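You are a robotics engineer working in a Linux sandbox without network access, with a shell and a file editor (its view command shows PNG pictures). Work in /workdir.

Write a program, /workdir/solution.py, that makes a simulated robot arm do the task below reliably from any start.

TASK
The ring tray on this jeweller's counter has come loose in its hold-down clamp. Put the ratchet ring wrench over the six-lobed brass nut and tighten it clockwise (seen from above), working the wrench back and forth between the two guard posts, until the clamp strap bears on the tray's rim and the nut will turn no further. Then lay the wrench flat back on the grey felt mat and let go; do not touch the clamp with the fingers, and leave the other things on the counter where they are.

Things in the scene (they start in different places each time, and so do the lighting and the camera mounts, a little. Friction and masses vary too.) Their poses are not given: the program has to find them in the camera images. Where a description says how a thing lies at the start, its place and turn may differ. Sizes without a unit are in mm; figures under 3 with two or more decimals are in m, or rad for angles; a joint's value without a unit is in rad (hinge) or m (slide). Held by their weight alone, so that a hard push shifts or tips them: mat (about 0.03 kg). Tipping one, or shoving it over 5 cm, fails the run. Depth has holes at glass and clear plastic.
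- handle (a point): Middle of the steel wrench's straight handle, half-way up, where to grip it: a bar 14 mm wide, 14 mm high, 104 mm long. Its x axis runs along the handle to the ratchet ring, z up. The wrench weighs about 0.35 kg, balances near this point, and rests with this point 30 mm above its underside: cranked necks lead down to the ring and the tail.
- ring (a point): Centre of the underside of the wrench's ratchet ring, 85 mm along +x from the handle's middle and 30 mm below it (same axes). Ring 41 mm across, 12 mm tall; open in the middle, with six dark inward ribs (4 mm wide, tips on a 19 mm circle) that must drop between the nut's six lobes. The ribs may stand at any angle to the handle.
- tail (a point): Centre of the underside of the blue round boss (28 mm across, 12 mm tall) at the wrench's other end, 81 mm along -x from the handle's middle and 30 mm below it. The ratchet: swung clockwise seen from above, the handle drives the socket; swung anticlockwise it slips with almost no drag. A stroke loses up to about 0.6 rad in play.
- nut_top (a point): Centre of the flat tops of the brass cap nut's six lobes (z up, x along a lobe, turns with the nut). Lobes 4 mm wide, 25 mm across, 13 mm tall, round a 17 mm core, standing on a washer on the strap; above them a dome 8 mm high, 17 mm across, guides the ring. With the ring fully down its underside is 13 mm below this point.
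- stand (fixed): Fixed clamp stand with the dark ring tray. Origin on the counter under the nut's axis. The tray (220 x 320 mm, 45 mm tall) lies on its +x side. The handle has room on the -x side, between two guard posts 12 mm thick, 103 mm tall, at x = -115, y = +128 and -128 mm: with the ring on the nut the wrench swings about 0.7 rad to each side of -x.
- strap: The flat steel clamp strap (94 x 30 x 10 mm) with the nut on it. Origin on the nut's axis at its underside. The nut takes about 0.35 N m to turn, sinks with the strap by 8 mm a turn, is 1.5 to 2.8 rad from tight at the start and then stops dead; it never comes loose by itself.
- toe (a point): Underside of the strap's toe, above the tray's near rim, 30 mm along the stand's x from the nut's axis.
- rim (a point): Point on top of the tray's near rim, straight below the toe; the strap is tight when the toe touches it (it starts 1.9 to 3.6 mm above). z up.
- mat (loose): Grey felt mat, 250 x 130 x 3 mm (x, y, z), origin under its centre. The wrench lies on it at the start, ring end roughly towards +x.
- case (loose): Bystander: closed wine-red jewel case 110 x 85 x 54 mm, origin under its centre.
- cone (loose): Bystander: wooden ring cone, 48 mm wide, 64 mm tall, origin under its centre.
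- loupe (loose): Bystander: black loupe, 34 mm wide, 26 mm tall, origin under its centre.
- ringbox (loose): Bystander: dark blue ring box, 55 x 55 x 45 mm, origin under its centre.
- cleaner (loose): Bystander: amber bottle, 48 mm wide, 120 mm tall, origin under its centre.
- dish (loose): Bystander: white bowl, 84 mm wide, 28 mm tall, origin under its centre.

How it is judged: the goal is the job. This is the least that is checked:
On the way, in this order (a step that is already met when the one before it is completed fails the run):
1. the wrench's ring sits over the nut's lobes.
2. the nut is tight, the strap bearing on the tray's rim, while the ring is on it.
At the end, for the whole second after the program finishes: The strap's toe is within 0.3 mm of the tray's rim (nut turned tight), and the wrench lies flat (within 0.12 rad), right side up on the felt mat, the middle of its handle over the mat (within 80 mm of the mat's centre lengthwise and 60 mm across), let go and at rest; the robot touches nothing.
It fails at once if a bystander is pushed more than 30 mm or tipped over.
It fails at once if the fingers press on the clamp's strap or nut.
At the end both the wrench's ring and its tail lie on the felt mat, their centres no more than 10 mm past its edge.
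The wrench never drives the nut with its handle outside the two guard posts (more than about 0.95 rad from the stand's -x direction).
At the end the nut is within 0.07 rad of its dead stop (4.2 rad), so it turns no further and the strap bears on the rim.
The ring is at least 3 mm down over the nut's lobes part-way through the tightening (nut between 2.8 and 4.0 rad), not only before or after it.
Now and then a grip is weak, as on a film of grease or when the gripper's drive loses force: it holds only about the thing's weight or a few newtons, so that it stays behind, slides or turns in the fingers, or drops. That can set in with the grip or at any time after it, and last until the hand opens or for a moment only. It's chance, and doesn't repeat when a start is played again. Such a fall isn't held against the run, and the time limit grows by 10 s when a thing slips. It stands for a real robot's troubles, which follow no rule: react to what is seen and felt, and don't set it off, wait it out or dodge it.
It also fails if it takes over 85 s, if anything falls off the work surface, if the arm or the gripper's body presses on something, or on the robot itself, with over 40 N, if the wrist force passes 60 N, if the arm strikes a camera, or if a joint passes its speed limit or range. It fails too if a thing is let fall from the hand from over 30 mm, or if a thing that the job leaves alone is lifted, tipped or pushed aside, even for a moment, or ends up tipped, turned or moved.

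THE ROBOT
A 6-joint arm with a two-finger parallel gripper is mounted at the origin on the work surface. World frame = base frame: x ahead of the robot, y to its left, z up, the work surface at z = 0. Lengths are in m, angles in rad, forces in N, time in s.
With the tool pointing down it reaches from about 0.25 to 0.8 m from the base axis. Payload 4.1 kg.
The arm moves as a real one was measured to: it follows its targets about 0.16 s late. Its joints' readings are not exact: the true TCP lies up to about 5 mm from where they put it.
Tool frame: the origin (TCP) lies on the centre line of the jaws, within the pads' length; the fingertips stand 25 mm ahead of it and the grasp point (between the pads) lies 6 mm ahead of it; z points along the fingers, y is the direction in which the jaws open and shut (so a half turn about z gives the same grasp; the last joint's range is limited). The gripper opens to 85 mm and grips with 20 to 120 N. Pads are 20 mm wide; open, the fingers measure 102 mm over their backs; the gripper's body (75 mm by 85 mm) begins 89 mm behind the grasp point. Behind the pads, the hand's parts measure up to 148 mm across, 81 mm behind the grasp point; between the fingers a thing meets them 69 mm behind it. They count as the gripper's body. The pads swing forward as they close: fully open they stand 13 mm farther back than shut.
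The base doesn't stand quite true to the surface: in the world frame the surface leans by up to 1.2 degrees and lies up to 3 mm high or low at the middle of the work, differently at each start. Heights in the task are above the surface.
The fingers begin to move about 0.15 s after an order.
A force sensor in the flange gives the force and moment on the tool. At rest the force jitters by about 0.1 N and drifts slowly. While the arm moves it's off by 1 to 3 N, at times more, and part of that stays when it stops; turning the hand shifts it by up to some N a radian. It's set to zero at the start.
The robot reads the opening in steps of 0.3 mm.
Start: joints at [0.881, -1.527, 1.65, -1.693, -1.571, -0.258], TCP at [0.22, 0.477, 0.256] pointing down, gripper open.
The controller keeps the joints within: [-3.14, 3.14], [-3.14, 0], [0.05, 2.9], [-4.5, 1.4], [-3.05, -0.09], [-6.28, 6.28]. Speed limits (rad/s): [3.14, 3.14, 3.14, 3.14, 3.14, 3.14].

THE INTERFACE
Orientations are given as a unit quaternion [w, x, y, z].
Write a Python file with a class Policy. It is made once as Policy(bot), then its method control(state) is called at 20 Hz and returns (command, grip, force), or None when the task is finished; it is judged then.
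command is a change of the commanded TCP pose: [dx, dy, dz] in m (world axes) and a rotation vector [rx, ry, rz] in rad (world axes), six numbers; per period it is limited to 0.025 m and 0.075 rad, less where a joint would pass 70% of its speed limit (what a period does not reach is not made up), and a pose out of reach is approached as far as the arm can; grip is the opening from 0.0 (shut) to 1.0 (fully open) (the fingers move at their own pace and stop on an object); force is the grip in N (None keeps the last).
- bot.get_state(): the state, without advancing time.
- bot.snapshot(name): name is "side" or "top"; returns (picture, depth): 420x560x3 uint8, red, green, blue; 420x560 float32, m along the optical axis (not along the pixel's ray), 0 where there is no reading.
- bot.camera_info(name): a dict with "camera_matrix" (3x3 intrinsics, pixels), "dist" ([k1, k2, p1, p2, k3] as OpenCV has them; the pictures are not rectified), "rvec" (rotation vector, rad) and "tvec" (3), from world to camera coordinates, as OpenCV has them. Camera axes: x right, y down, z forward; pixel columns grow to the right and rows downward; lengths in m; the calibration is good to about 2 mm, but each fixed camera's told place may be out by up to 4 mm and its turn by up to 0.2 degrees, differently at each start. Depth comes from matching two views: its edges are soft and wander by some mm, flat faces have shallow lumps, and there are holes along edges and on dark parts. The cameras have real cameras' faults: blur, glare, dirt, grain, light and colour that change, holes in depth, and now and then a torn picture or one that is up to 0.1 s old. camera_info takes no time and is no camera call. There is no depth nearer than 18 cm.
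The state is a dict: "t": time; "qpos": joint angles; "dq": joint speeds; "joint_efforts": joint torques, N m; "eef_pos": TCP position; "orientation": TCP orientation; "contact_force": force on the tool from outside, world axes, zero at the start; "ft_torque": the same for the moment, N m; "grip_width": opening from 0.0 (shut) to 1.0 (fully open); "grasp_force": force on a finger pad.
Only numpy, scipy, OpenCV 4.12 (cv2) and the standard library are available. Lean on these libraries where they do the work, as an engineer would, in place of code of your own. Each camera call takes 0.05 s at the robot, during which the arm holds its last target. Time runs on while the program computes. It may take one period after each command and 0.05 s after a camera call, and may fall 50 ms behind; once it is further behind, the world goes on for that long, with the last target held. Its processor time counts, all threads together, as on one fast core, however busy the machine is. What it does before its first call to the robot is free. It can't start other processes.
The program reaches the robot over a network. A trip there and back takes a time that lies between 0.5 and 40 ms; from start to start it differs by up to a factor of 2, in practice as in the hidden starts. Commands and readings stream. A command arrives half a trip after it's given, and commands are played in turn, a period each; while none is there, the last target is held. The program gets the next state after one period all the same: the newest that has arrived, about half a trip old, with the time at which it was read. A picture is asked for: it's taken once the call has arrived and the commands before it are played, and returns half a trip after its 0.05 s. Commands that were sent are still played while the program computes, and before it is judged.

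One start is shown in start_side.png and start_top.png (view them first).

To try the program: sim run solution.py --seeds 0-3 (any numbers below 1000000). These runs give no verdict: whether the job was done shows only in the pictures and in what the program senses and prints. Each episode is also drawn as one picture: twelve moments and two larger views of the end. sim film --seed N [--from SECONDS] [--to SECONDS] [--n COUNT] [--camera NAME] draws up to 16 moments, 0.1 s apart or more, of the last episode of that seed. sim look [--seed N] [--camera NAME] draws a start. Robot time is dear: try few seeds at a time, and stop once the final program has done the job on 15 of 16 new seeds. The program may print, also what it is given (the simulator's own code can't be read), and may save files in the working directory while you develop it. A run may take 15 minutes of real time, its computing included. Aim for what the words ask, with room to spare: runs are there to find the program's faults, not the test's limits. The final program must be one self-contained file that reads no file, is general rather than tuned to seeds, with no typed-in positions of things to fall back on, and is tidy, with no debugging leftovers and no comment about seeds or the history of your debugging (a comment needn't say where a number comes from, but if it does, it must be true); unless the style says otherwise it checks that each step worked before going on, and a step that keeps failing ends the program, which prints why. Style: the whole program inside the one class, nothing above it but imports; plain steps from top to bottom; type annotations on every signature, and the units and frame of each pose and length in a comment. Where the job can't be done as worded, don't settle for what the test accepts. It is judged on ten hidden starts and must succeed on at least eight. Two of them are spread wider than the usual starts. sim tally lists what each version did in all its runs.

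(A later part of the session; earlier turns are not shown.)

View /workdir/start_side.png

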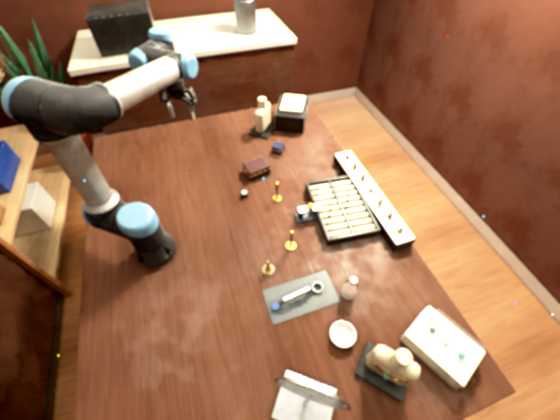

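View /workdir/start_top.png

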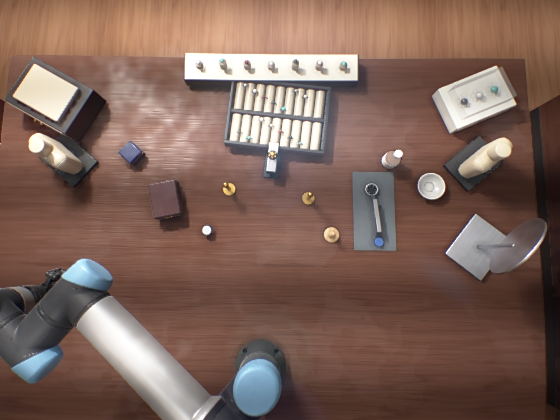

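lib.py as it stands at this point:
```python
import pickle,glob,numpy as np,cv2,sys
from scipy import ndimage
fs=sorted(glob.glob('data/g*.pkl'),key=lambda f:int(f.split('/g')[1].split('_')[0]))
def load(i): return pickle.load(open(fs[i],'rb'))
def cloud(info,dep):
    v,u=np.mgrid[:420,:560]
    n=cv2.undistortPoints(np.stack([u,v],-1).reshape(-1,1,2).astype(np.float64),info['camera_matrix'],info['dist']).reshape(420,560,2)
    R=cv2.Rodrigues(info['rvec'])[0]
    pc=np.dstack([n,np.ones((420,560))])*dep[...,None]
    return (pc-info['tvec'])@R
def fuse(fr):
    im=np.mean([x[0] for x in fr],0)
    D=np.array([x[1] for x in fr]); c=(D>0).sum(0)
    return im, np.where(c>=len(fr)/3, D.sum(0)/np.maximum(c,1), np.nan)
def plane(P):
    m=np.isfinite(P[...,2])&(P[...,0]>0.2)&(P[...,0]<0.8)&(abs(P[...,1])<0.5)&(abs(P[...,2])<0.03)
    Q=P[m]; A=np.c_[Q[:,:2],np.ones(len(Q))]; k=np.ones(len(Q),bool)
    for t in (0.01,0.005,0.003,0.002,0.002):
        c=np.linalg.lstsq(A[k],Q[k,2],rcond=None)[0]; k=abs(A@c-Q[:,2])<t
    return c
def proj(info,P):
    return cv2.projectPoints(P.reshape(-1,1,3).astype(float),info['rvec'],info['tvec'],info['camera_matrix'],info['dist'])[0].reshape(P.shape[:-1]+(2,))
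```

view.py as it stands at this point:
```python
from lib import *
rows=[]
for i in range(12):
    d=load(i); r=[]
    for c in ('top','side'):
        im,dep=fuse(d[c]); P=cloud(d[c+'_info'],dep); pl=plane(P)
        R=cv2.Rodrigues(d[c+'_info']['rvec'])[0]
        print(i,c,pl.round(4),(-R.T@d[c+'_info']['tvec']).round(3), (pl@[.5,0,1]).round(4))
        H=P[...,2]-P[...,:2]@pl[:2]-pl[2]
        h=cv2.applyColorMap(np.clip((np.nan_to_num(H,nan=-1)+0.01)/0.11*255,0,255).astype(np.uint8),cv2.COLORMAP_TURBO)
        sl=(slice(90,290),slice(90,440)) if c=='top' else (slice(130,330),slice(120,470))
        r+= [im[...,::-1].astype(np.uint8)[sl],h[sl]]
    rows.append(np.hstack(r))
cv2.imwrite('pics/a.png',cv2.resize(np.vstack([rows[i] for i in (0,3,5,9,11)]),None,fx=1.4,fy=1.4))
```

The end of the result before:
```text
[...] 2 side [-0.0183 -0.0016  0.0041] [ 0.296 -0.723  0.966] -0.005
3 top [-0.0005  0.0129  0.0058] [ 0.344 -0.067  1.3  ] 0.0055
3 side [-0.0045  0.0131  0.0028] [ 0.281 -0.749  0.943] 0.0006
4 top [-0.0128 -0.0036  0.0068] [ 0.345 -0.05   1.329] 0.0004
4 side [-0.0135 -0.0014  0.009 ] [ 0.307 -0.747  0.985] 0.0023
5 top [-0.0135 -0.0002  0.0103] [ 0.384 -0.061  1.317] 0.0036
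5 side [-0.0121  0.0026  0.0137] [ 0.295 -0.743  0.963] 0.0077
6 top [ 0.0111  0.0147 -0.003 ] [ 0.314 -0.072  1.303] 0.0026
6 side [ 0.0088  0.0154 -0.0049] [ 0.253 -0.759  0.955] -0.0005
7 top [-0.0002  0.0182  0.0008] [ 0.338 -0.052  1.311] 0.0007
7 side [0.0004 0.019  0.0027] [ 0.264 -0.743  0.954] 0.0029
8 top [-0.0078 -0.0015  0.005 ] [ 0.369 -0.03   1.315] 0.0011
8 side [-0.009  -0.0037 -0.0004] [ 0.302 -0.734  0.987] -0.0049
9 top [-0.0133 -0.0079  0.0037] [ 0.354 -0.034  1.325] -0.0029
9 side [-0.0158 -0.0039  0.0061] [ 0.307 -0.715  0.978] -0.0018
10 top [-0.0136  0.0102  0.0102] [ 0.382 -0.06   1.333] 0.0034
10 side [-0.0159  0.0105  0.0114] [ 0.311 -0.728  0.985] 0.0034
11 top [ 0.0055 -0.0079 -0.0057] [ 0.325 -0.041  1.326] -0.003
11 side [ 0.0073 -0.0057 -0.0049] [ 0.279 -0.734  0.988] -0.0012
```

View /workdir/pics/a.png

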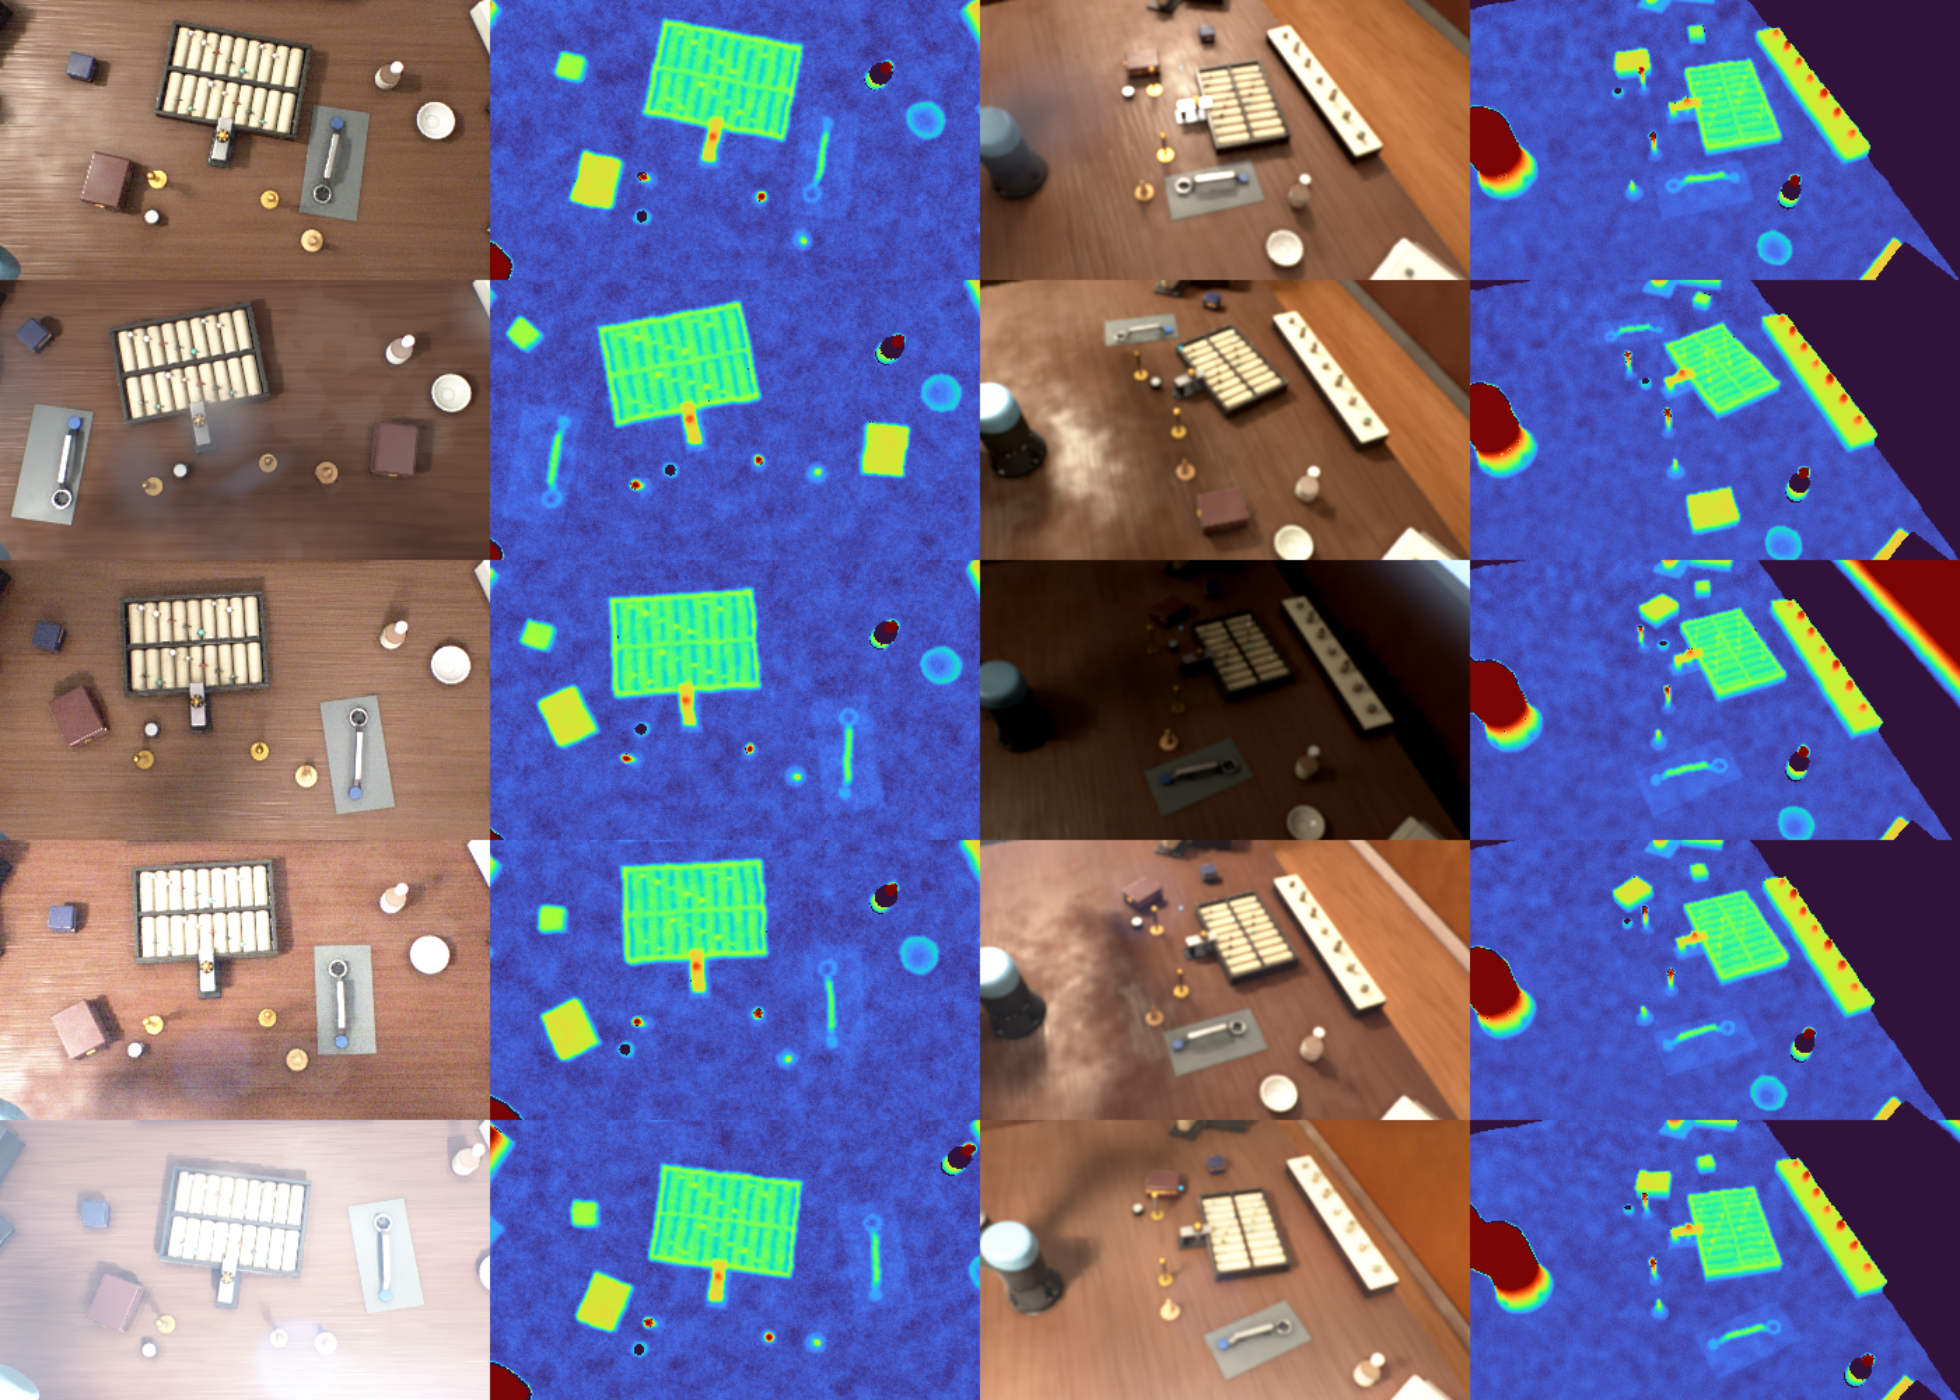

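```bash
cd /workdir; cat > view.py <<'E'
from lib import *
from scipy.interpolate import griddata
rows=[]
for i in range(12):
    d=load(i); r=[]
    im,dep=fuse(d['top']); P=cloud(d['top_info'],dep); pl=plane(P)
    H=P[...,2]-P[...,:2]@pl[:2]-pl[2]
    m=(H>0.06)&(H<0.095)&(P[...,0]>0.5)&(P[...,0]<0.75)&(abs(P[...,1])<0.13)
    Hs=ndimage.gaussian_filter(np.nan_to_num(H),1.5)*m
    v,u=np.unravel_index(Hs.argmax(),Hs.shape); n=P[v,u]
    print(i,n.round(4),H[v,u].round(4))
    if i in(1,4): print((H[v-12:v+22,u-8:u+9]*1000).round().astype(int))
    for c in ('top','side'):
        im,dep=fuse(d[c]); P=cloud(d[c+'_info'],dep); pl=plane(P)
        H=P[...,2]-P[...,:2]@pl[:2]-pl[2]
        u,v=proj(d[c+'_info'],n[None])[0].round().astype(int)
        sl=(slice(v-20,v+25),slice(u-20,u+20))
        h=cv2.applyColorMap(np.clip((np.nan_to_num(H,nan=-1)-0.03)/0.06*255,0,255).astype(np.uint8),cv2.COLORMAP_TURBO)
        r+= [cv2.resize(im[...,::-1].astype(np.uint8)[sl],None,fx=6,fy=6,interpolation=cv2.INTER_CUBIC),cv2.resize(h[sl],None,fx=6,fy=6,interpolation=0)]
    rows.append(np.hstack(r))
cv2.imwrite('pics/a.png',np.hstack([np.vstack(rows[:6]),np.vstack(rows[6:])]))
E
python3 view.py 2>/dev/null
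```

View /workdir/pics/a.png

```text
0 [0.5314 0.0267 0.0803] 0.08
1 [0.5723 0.0663 0.0803] 0.0801
[[38 39 35 34 35 34 35 40 41 43 45 43 44 41 39 32 23]
 [40 38 36 39 41 44 47 50 50 52 52 50 50 50 44 31 24]
 [40 37 38 40 42 51 54 56 56 55 57 56 55 55 47 34 26]
 [40 41 43 42 44 52 56 56 58 58 58 56 57 56 50 36 28]
 [44 45 47 46 49 54 57 56 60 57 58 58 57 56 50 42 34]
 [46 44 45 47 52 54 58 58 59 60 59 59 58 57 52 47 44]
 [38 38 39 43 49 54 58 59 58 58 57 59 60 57 54 48 44]
 [27 27 27 34 44 55 59 60 59 58 58 59 58 57 54 46 42]
 [12 14 15 22 40 52 60 58 60 61 61 59 58 56 50 39 34]
 [ 6  6  8 18 32 53 60 62 63 63 63 60 59 54 44 29 20]
 [ 0  4  7 17 32 54 66 69 72 71 69 64 59 52 38 20 13]
 [ 2  2  5 17 39 62 74 78 78 75 72 67 61 45 28 16  9]
 [ 0  2  7 20 42 66 77 80 80 79 76 68 55 42 24 16 10]
 [ 4  5 10 26 53 72 78 80 82 78 73 67 56 42 23 13 12]
 [ 3  5 10 29 54 68 77 77 77 73 68 65 55 40 21  9  7]
 [ 2  5 12 32 56 68 70 71 70 68 63 60 52 38 19  7  6]
 [ 3  5 11 30 55 63 65 63 65 63 61 59 49 35 18 10  8]
 [ 1  2 11 33 53 61 61 62 61 61 60 57 51 35 19  8  6]
 [ 1  4 12 34 55 60 59 62 60 59 59 56 48 33 16  9  7]
 [ 1  4 14 36 54 59 60 58 59 60 59 56 47 34 16  9  5]
 [ 1  5 15 38 55 59 60 60 58 57 60 58 47 33 16  9  5]
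 [ 1  6 18 41 56 57 59 59 59 58 56 57 46 26 14 10  8]
 [ 0  5 19 42 56 59 59 59 59 56 57 53 46 26 14  9 10]
 [ 1  7 22 45 56 57 57 60 59 58 56 53 40 26 12 10  9]
 [ 2 11 27 47 56 58 61 59 58 57 57 49 32 18  8  9  9]
 [ 4 16 35 50 56 58 58 59 58 58 55 48 29 12  8  7  9]
 [ 4 17 41 55 57 59 57 58 60 57 56 50 33 18 11 11  7]
 [ 2 16 43 57 59 57 57 57 56 59 56 50 36 19 11 10  5]
 [ 5 19 39 56 57 58 59 60 56 57 58 50 35 19 12  9  6]
 [ 6 19 39 53 54 56 58 57 58 55 54 50 32 19 11  9  8]
 [ 5 15 32 43 48 49 48 50 49 50 48 46 30 18 12  7  5]
 [ 2 10 19 23 28 30 29 33 36 35 39 34 27 15  9  7  4]
 [ 3  7  9 10 14 13 14 17 18 18 22 21 16 12  7  7  3]
 [ 0  3  6  7  6  6  9 11 11 10 11 11 10  8  9  5  4]]
2 [0.5202 0.0894 0.0838] 0.0803
3 [0.5251 0.0734 0.0849] 0.0785
4 [ 0.6371 -0.0052  0.0783] 0.0796
[[34 37 38 35 34 34 36 40 43 44 45 47 44 40 36 30 26]
 [37 40 38 35 36 35 42 47 52 52 52 50 50 45 41 33 27]
 [41 40 39 37 38 42 50 52 54 53 57 56 56 54 49 37 27]
 [43 44 41 42 42 47 53 55 56 56 58 57 57 56 51 39 31]
 [43 43 44 46 44 50 53 56 56 58 58 58 59 56 53 40 34]
 [36 40 40 42 43 48 55 57 58 59 58 56 56 57 52 45 40]
 [28 30 32 37 41 49 55 56 60 59 58 56 58 54 52 45 44]
 [16 19 20 28 40 52 58 56 57 59 57 58 58 54 49 45 44]
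 [ 5  9 12 19 36 53 61 60 60 61 60 59 57 53 44 37 36]
 [-2  3  6 17 39 56 65 67 65 65 64 59 56 48 34 29 28]
 [-2  0  8 18 43 62 71 72 75 72 67 63 55 39 24 20 16]
 [-2  2 12 33 51 64 73 77 78 76 71 65 50 31 14 11  9]
 [-3  5 13 40 60 68 75 79 80 77 72 66 51 33 14  7  9]
 [ 2  6 19 46 63 71 75 77 78 74 71 65 51 30 14 10  7]
 [ 3  8 23 47 60 68 73 75 74 72 64 59 44 23 12 11  6]
 [ 4 14 32 48 59 64 69 69 72 68 62 51 36 17  8  7  5]
 [ 9 25 42 53 60 63 62 66 66 63 61 51 32 15  8  6  6]
 [11 31 48 58 60 60 59 59 58 57 57 49 31 16 11  6  6]
 [15 37 51 57 59 57 58 58 56 56 55 47 29 16 10  8  4]
 [23 43 53 57 57 56 55 54 55 56 52 40 24 14 10  7  2]
 [30 50 58 58 58 59 57 55 57 55 49 33 18  9  9  7  3]
 [38 53 57 56 57 58 57 57 55 53 46 30 16  9  7  5  3]
 [37 52 57 56 55 57 55 55 56 55 47 31 16  9  8  5  1]
 [41 51 56 55 55 56 57 57 56 54 45 27 16  8  7  6  1]
 [43 52 55 57 57 55 57 55 59 53 41 25 13  9  6  2  2]
 [47 54 58 57 56 57 56 56 54 49 34 19 10  8  6  1  2]
 [47 56 56 58 56 56 57 57 56 46 29 14 10  6  6  1  2]
 [46 53 55 56 56 57 56 57 55 45 27 12  9  7  4  1  0]
 [43 50 52 54 53 55 58 55 52 43 22 11  7  6  3  0  2]
 [32 41 44 46 50 52 54 52 50 37 17 11 10  4  0  1  2]
 [19 28 33 37 40 42 46 47 42 26 15 11  6  3  2 -1  1]
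 [11 16 21 22 25 28 34 34 31 20 13  9  8  3  1  0  1]
 [ 8 10 13 15 16 17 20 22 19 15 10  7  4  2 -1  0  0]
 [ 9  8  9  8  9  8 10 14 15 12  8  7  3  1  1 -3 -2]]
5 [0.5256 0.0796 0.0812] 0.078
6 [0.6128 0.0266 0.0829] 0.0787
7 [ 0.5303 -0.0415  0.0778] 0.0778
8 [0.517  0.1045 0.0949] 0.0941
9 [0.5627 0.0689 0.0784] 0.0827
10 [ 0.5467 -0.056   0.0831] 0.0809
11 [ 1.6432  1.3977 -0.6685] -0.6607
```

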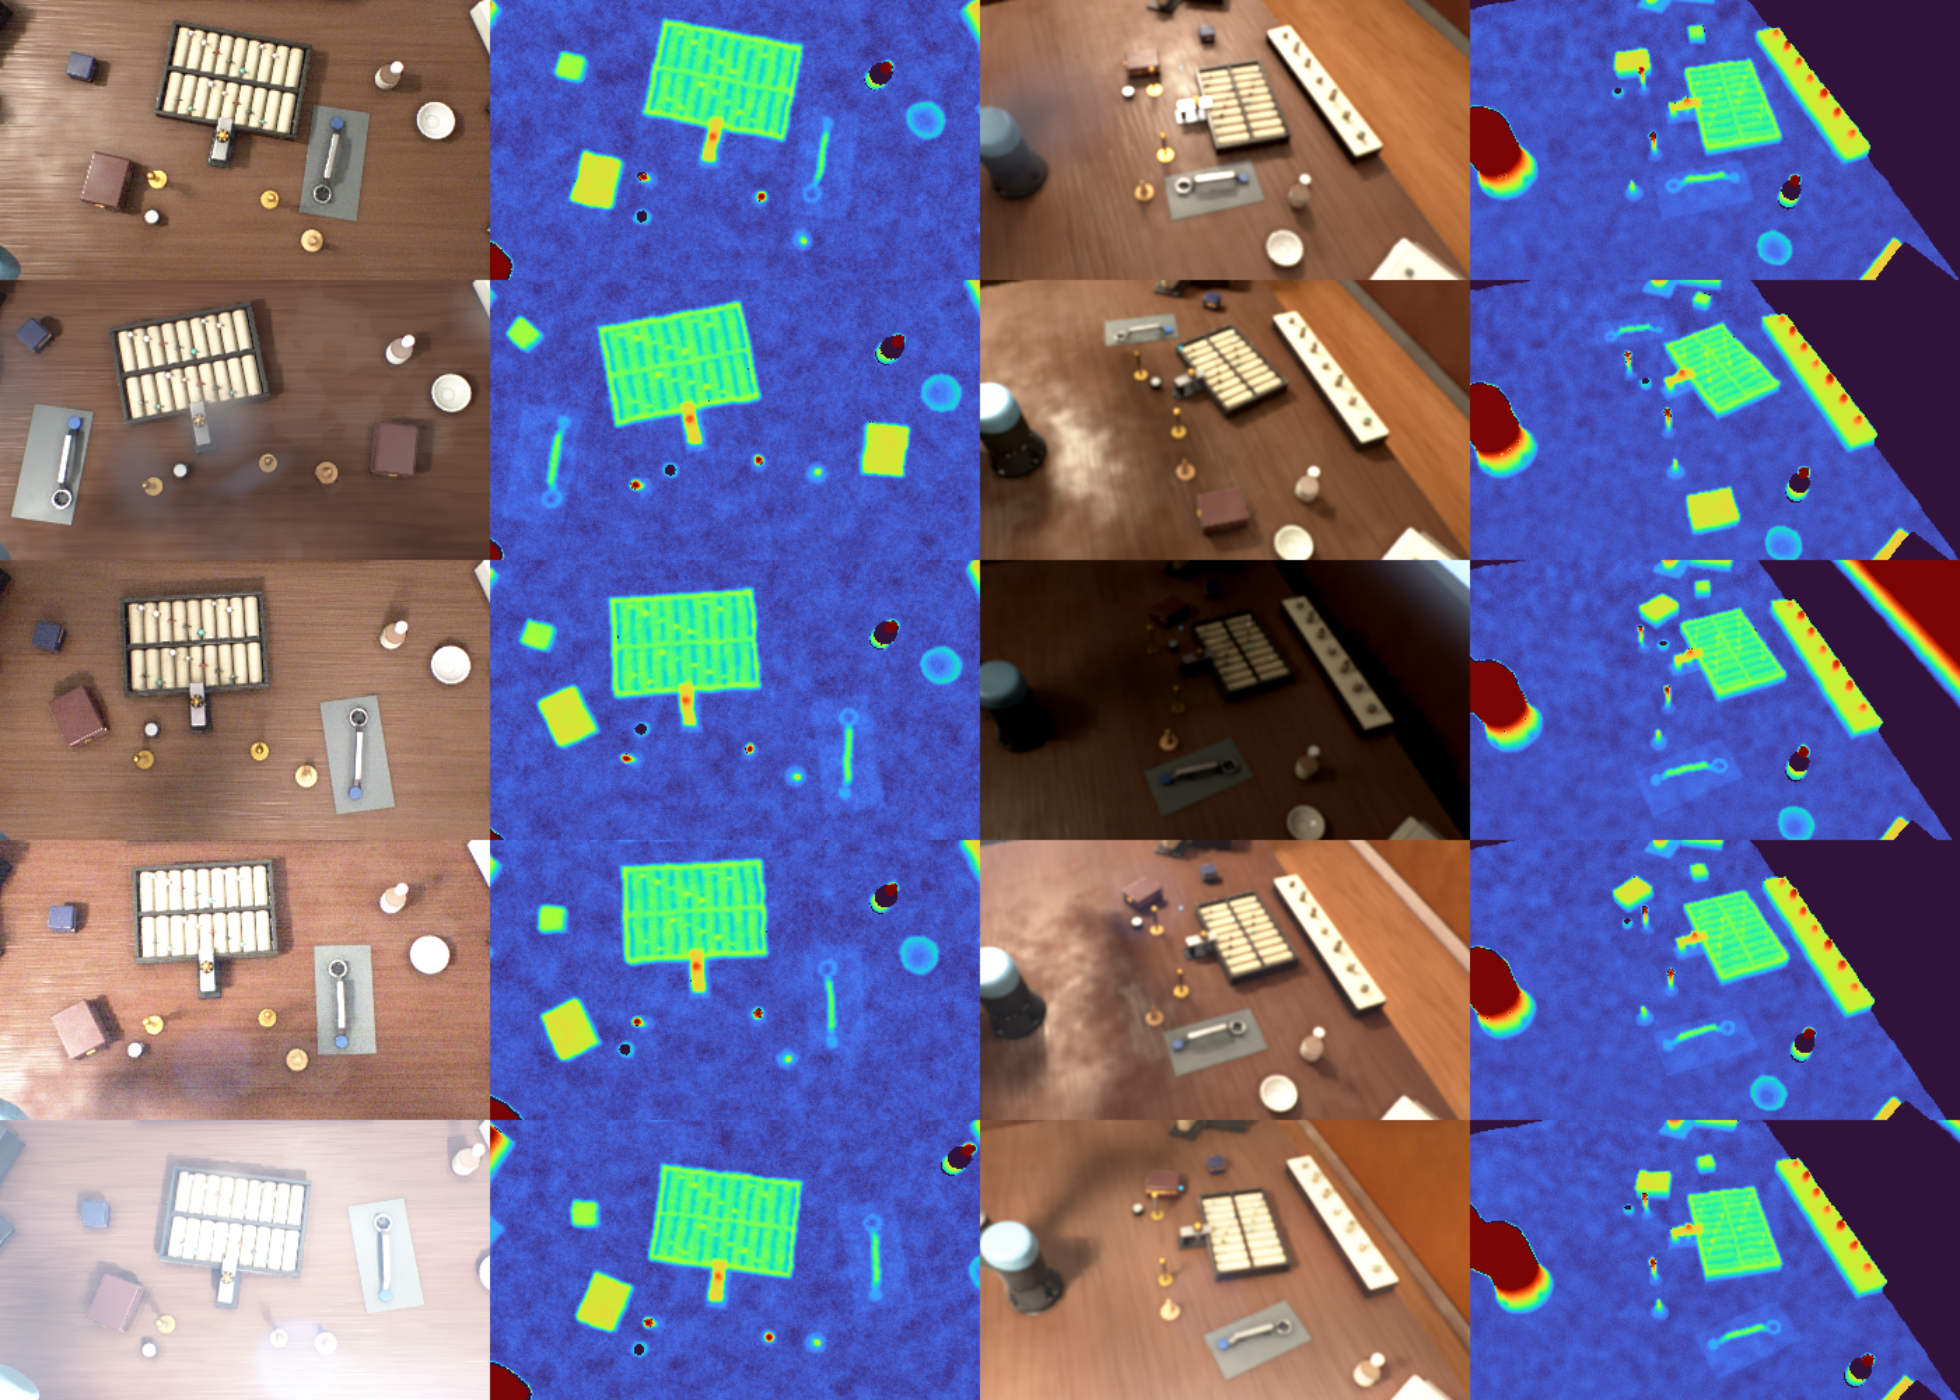

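```bash
cd /workdir; cat >> lib.py <<'E'
X0,Y0,CELL=0.1,-0.6,0.002
NX,NY=450,600
def hmap(P,H):
    ok=np.isfinite(H)
    i=np.round((P[ok][:,0]-X0)/CELL).astype(int); j=np.round((P[ok][:,1]-Y0)/CELL).astype(int); h=H[ok]
    k=(i>=0)&(i<NX)&(j>=0)&(j<NY)
    idx=i[k]*NY+j[k]
    s=np.bincount(idx,h[k],NX*NY).reshape(NX,NY); n=np.bincount(idx,None,NX*NY).reshape(NX,NY).astype(float)
    g=lambda a,s_:cv2.GaussianBlur(a,(0,0),s_)
    return ((g(s,0.8)+1e-2*g(s,3))/(g(n,0.8)+1e-2*g(n,3)+1e-9)).astype(np.float32)
def stand_t(x,y):
    h=np.zeros_like(x)
    h[(x>24)&(x<244)&(abs(y)<160)]=38
    h[(x>-58)&(x<36)&(abs(y)<15)]=58
    h[np.hypot(x,y)<12]=76
    h[np.hypot(x+115,abs(y)-128)<7]=90
    return h/1000,(x>-130)&(x<244)&(abs(y)<175)&((x>10)|(abs(y)<35)|(np.hypot(x+115,abs(y)-128)<15))
def wrench_t(x,y):
    h=np.zeros_like(x)+3
    h[(abs(np.hypot(x-85,y)-16)<4.5)|(np.hypot(x+81,y)<14)]=15
    h[(abs(x)<68)&(abs(y)<7)]=np.minimum(40,40-(abs(x)-52)*1.5)[(abs(x)<68)&(abs(y)<7)]
    return h/1000,(abs(x)<112)&(abs(y)<26)
def match(M,f,yaws,half):
    best=(1e9,)
    Ms=np.clip(M[::2,::2],0,0.1)
    g=np.arange(-half,half+1)*4.; a,b=np.meshgrid(g,g,indexing='ij')
    Mp=cv2.copyMakeBorder(Ms,half,half,half,half,cv2.BORDER_CONSTANT,value=0)
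    for t in yaws:
        h,m=f(np.cos(t)*a+np.sin(t)*b,-np.sin(t)*a+np.cos(t)*b)
        r=cv2.matchTemplate(Mp,cv2.GaussianBlur(h.astype(np.float32),(0,0),0.8),cv2.TM_SQDIFF,mask=m.astype(np.float32))/m.sum()
        i,j=np.unravel_index(r.argmin(),r.shape)
        if r[i,j]<best[0]: best=(r[i,j],X0+i*.004,Y0+j*.004,t)
    return np.sqrt(best[0]),np.array(best[1:])
def tf(p,x,y): return p[0]+np.cos(p[2])*x-np.sin(p[2])*y,p[1]+np.sin(p[2])*x+np.cos(p[2])*y
def samp(M,p,x,y):
    X,Y=tf(p,x,y); return ndimage.map_coordinates(M,[(X-X0)/CELL,(Y-Y0)/CELL],order=1)
from scipy.optimize import least_squares
def refine(M,f,p):
    g=np.arange(-260,261,1.); a,b=np.meshgrid(g,g,indexing='ij'); h,m=f(a,b); h=cv2.GaussianBlur(h,(0,0),3)
    m&=(a%2==0)&(b%2==0)
    return least_squares(lambda q:samp(M,q,a[m]/1000,b[m]/1000)-h[m],p,x_scale=[1,1,10],loss='soft_l1',f_scale=.004,diff_step=None).x
E
cat > view.py <<'E'
from lib import *
import time
S=[];W=[];SC=[];WC=[];out=[]
for i in range(12):
    d=load(i)
    im,dep=fuse(d['top']); P=cloud(d['top_info'],dep); pl=plane(P)
    H=P[...,2]-P[...,:2]@pl[:2]-pl[2]
    M=hmap(P,H); t=time.time()
    es,s=match(M,stand_t,np.arange(-.6,.61,.06),75); s=refine(M,stand_t,s)
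    ew,w=match(M,wrench_t,np.arange(-np.pi,np.pi,np.pi/36),30); w=refine(M,wrench_t,w)
    print(i,round(es,4),s.round(4),round(ew,4),w.round(4),time.time()-t); out.append((s,w))
    def col(p,a,b,h):
        X,Y=tf(p,a,b); uv=proj(d['top_info'],np.dstack([X,Y,pl[0]*X+pl[1]*Y+pl[2]+h])).astype(np.float32)
        return cv2.remap(im.astype(np.float32),uv[...,0],uv[...,1],cv2.INTER_CUBIC)[...,::-1].clip(0,255)
    a,b=np.meshgrid(np.arange(-140,271)/1000,np.arange(-180,181)/1000,indexing='ij'); S.append(samp(M,s,a,b))
    a,b=np.meshgrid(np.arange(-120,121)/1000,np.arange(-40,41)/1000,indexing='ij'); W.append(samp(M,w,a,b))
    a,b=np.meshgrid(np.arange(-70,45,.3)/1000,np.arange(-24,24,.3)/1000,indexing='ij'); SC.append(col(s,a,b,.072))
    a,b=np.meshgrid(np.arange(-120,120,.3)/1000,np.arange(-24,24,.3)/1000,indexing='ij'); WC.append(col(w,a,b,.015))
    for I,r in((SC[-1],233),(WC[-1],683),(WC[-1],130)): I[r,:20]=I[r,-20:]=(0,0,255); I[r-80:r-60,80]=I[r+60:r+80,80]=(0,0,255)
pickle.dump(out,open('coarse.pkl','wb'))
S=np.median(S,0)*1000;W=np.median(W,0)*1000
np.set_printoptions(linewidth=200)
print(S[70:190:2,180].round()); print(S[140:190:2,230].round(),S[360:400:2,230].round()); print(S[140,150:211:2].round()); print(S[10:40:2,38:68:2].round())
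print(W[::2,40].round()); print(W[120,::2].round()); print(W[205,::2].round())
cv2.imwrite('pics/a.png',np.vstack([np.hstack(SC),np.hstack(WC)]))
E
python3 view.py
```

View /workdir/pics/a.png

```text
0 0.008 [ 0.5357  0.0304 -0.1658] 0.0038 [ 0.4995 -0.2164  2.9593] 1.3179235458374023
1 0.0076 [ 0.5711  0.0683 -0.0468] 0.0039 [ 0.481  -0.2016  3.0474] 1.2417466640472412
2 0.0075 [ 0.5224  0.0918 -0.0073] 0.0032 [ 0.5008 -0.2145 -2.8735] 1.1009795665740967
3 0.0078 [0.5266 0.0753 0.1958] 0.0042 [0.4495 0.3675 3.0341] 1.5287470817565918
4 0.0093 [ 0.637  -0.0023 -0.2002] 0.0042 [0.4503 0.3831 0.2091] 1.5706698894500732
5 0.0082 [0.5256 0.0823 0.0828] 0.0039 [ 0.4152 -0.2728 -0.0533] 1.5085170269012451
6 0.0079 [ 0.6158  0.0297 -0.1028] 0.004 [ 0.5104 -0.4204  0.4189] 1.3800947666168213
7 0.0077 [ 0.532  -0.0414  0.0758] 0.0042 [ 0.5095  0.3482 -0.3548] 1.4615538120269775
8 0.009 [ 0.6337 -0.0155  0.0319] 0.0045 [ 0.4283 -0.2662 -0.0025] 1.3494160175323486
9 0.0083 [0.5648 0.0707 0.0383] 0.0032 [ 0.4776 -0.2279  0.0054] 1.2627558708190918
10 0.0077 [ 0.5477 -0.0556  0.1214] 0.0045 [ 0.5035  0.2586 -0.0282] 1.214085340499878
11 0.0076 [ 0.4838  0.0403 -0.1297] 0.0037 [ 0.5293 -0.3149 -0.0074] 1.621649980545044
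[ 1.  1.  2.  4.  5.  7.  8. 10. 15. 25. 36. 49. 54. 57. 57. 57. 57. 57. 57. 57. 57. 57. 57. 57. 57. 57. 58. 59. 60. 61. 64. 68. 72. 76. 77. 78. 78. 76. 74. 71. 68. 66. 63. 61. 60. 59. 57. 57. 57.
 57. 57. 57. 57. 57. 55. 53. 50. 47. 43. 41.]
[ 0. -0.  0.  0.  0.  1.  1.  1.  1.  0.  1.  6. 16. 25. 34. 40. 42. 39. 37. 34. 32. 30. 29. 28. 27.] [27. 27. 27. 26. 27. 28. 32. 35. 38. 40. 41. 41. 39. 35. 30. 30. 27. 21. 16. 12.]
[-0.  1.  3.  5.  7. 11. 15. 27. 42. 53. 64. 71. 74. 77. 78. 78. 76. 75. 72. 68. 62. 53. 45. 35. 26. 17. 12.  7.  4.  2.  1.]
[[ 3.  3.  4.  5.  6.  6.  6.  6.  5.  5.  4.  4.  3.  3.  2.]
 [ 3.  4.  5.  6.  7.  7.  7.  6.  6.  6.  5.  5.  4.  3.  3.]
 [ 4.  6.  7.  8. 10. 11. 10. 10.  9.  7.  6.  5.  4.  4.  3.]
 [ 6.  7.  8. 12. 15. 19. 20. 18. 15. 12.  8.  6.  5.  5.  4.]
 [ 7. 10. 13. 21. 28. 37. 44. 39. 31. 23. 15.  9.  7.  5.  4.]
 [ 9. 17. 24. 38. 48. 59. 62. 58. 50. 39. 26. 15.  9.  6.  4.]
 [12. 22. 36. 54. 68. 74. 80. 78. 71. 57. 38. 21. 12.  7.  5.]
 [15. 27. 45. 64. 80. 88. 93. 92. 85. 71. 49. 28. 15.  8.  6.]
 [19. 35. 51. 69. 83. 91. 95. 94. 88. 76. 56. 33. 17. 10.  7.]
 [19. 33. 53. 71. 84. 91. 94. 93. 90. 77. 60. 39. 20. 10.  7.]
 [18. 30. 50. 69. 79. 88. 91. 88. 82. 76. 57. 34. 20. 10.  7.]
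 [18. 27. 43. 63. 74. 85. 82. 79. 75. 68. 52. 29. 18.  9.  6.]
 [15. 21. 40. 61. 70. 76. 73. 71. 63. 54. 38. 23. 15.  8.  6.]
 [13. 17. 32. 44. 58. 63. 61. 55. 49. 39. 29. 18. 13.  8.  5.]
 [10. 14. 26. 32. 37. 47. 45. 41. 33. 29. 22. 14.  9.  6.  4.]]
[ 0.  0.  0.  1.  1.  2.  2.  2.  3.  3.  3.  5.  7.  9. 11. 12. 13. 14. 15. 14. 14. 14. 14. 14. 13. 13. 13. 15. 16. 18. 20. 22. 25. 28. 31. 33. 34. 35. 36. 36. 36. 37. 37. 37. 37. 37. 37. 36. 37.
 36. 36. 36. 36. 36. 36. 37. 37. 37. 37. 37. 37. 37. 37. 37. 37. 36. 36. 37. 37. 37. 37. 37. 36. 36. 36. 36. 36. 37. 37. 36. 36. 36. 35. 35. 35. 33. 30. 28. 25. 23. 20. 18. 16. 15. 14. 13. 11.  9.
  7.  6.  4.  3.  3.  3.  3.  4.  5.  6.  8. 10. 11. 11.  9.  7.  5.  4.  3.  3.  2.  2.  2.]
[ 2.  3.  3.  3.  3.  3.  4.  3.  4.  3.  3.  3.  4.  6.  8. 13. 20. 26. 30. 34. 37. 36. 32. 28. 22. 16. 10.  5.  4.  4.  3.  3.  3.  3.  3.  3.  3.  3.  3.  2.  2.]
[ 3.  3.  2.  2.  2.  3.  3.  4.  5.  7.  8. 10. 11. 10.  9.  7.  5.  4.  3.  3.  3.  3.  4.  5.  6.  8.  9. 10. 10. 10.  8.  7.  5.  4.  3.  3.  2.  2.  2.  2.  2.]
[ WARN:0@20.109] global loadsave.cpp:1063 imwrite_ Unsupported depth image for selected encoder is fallbacked to CV_8U.
```

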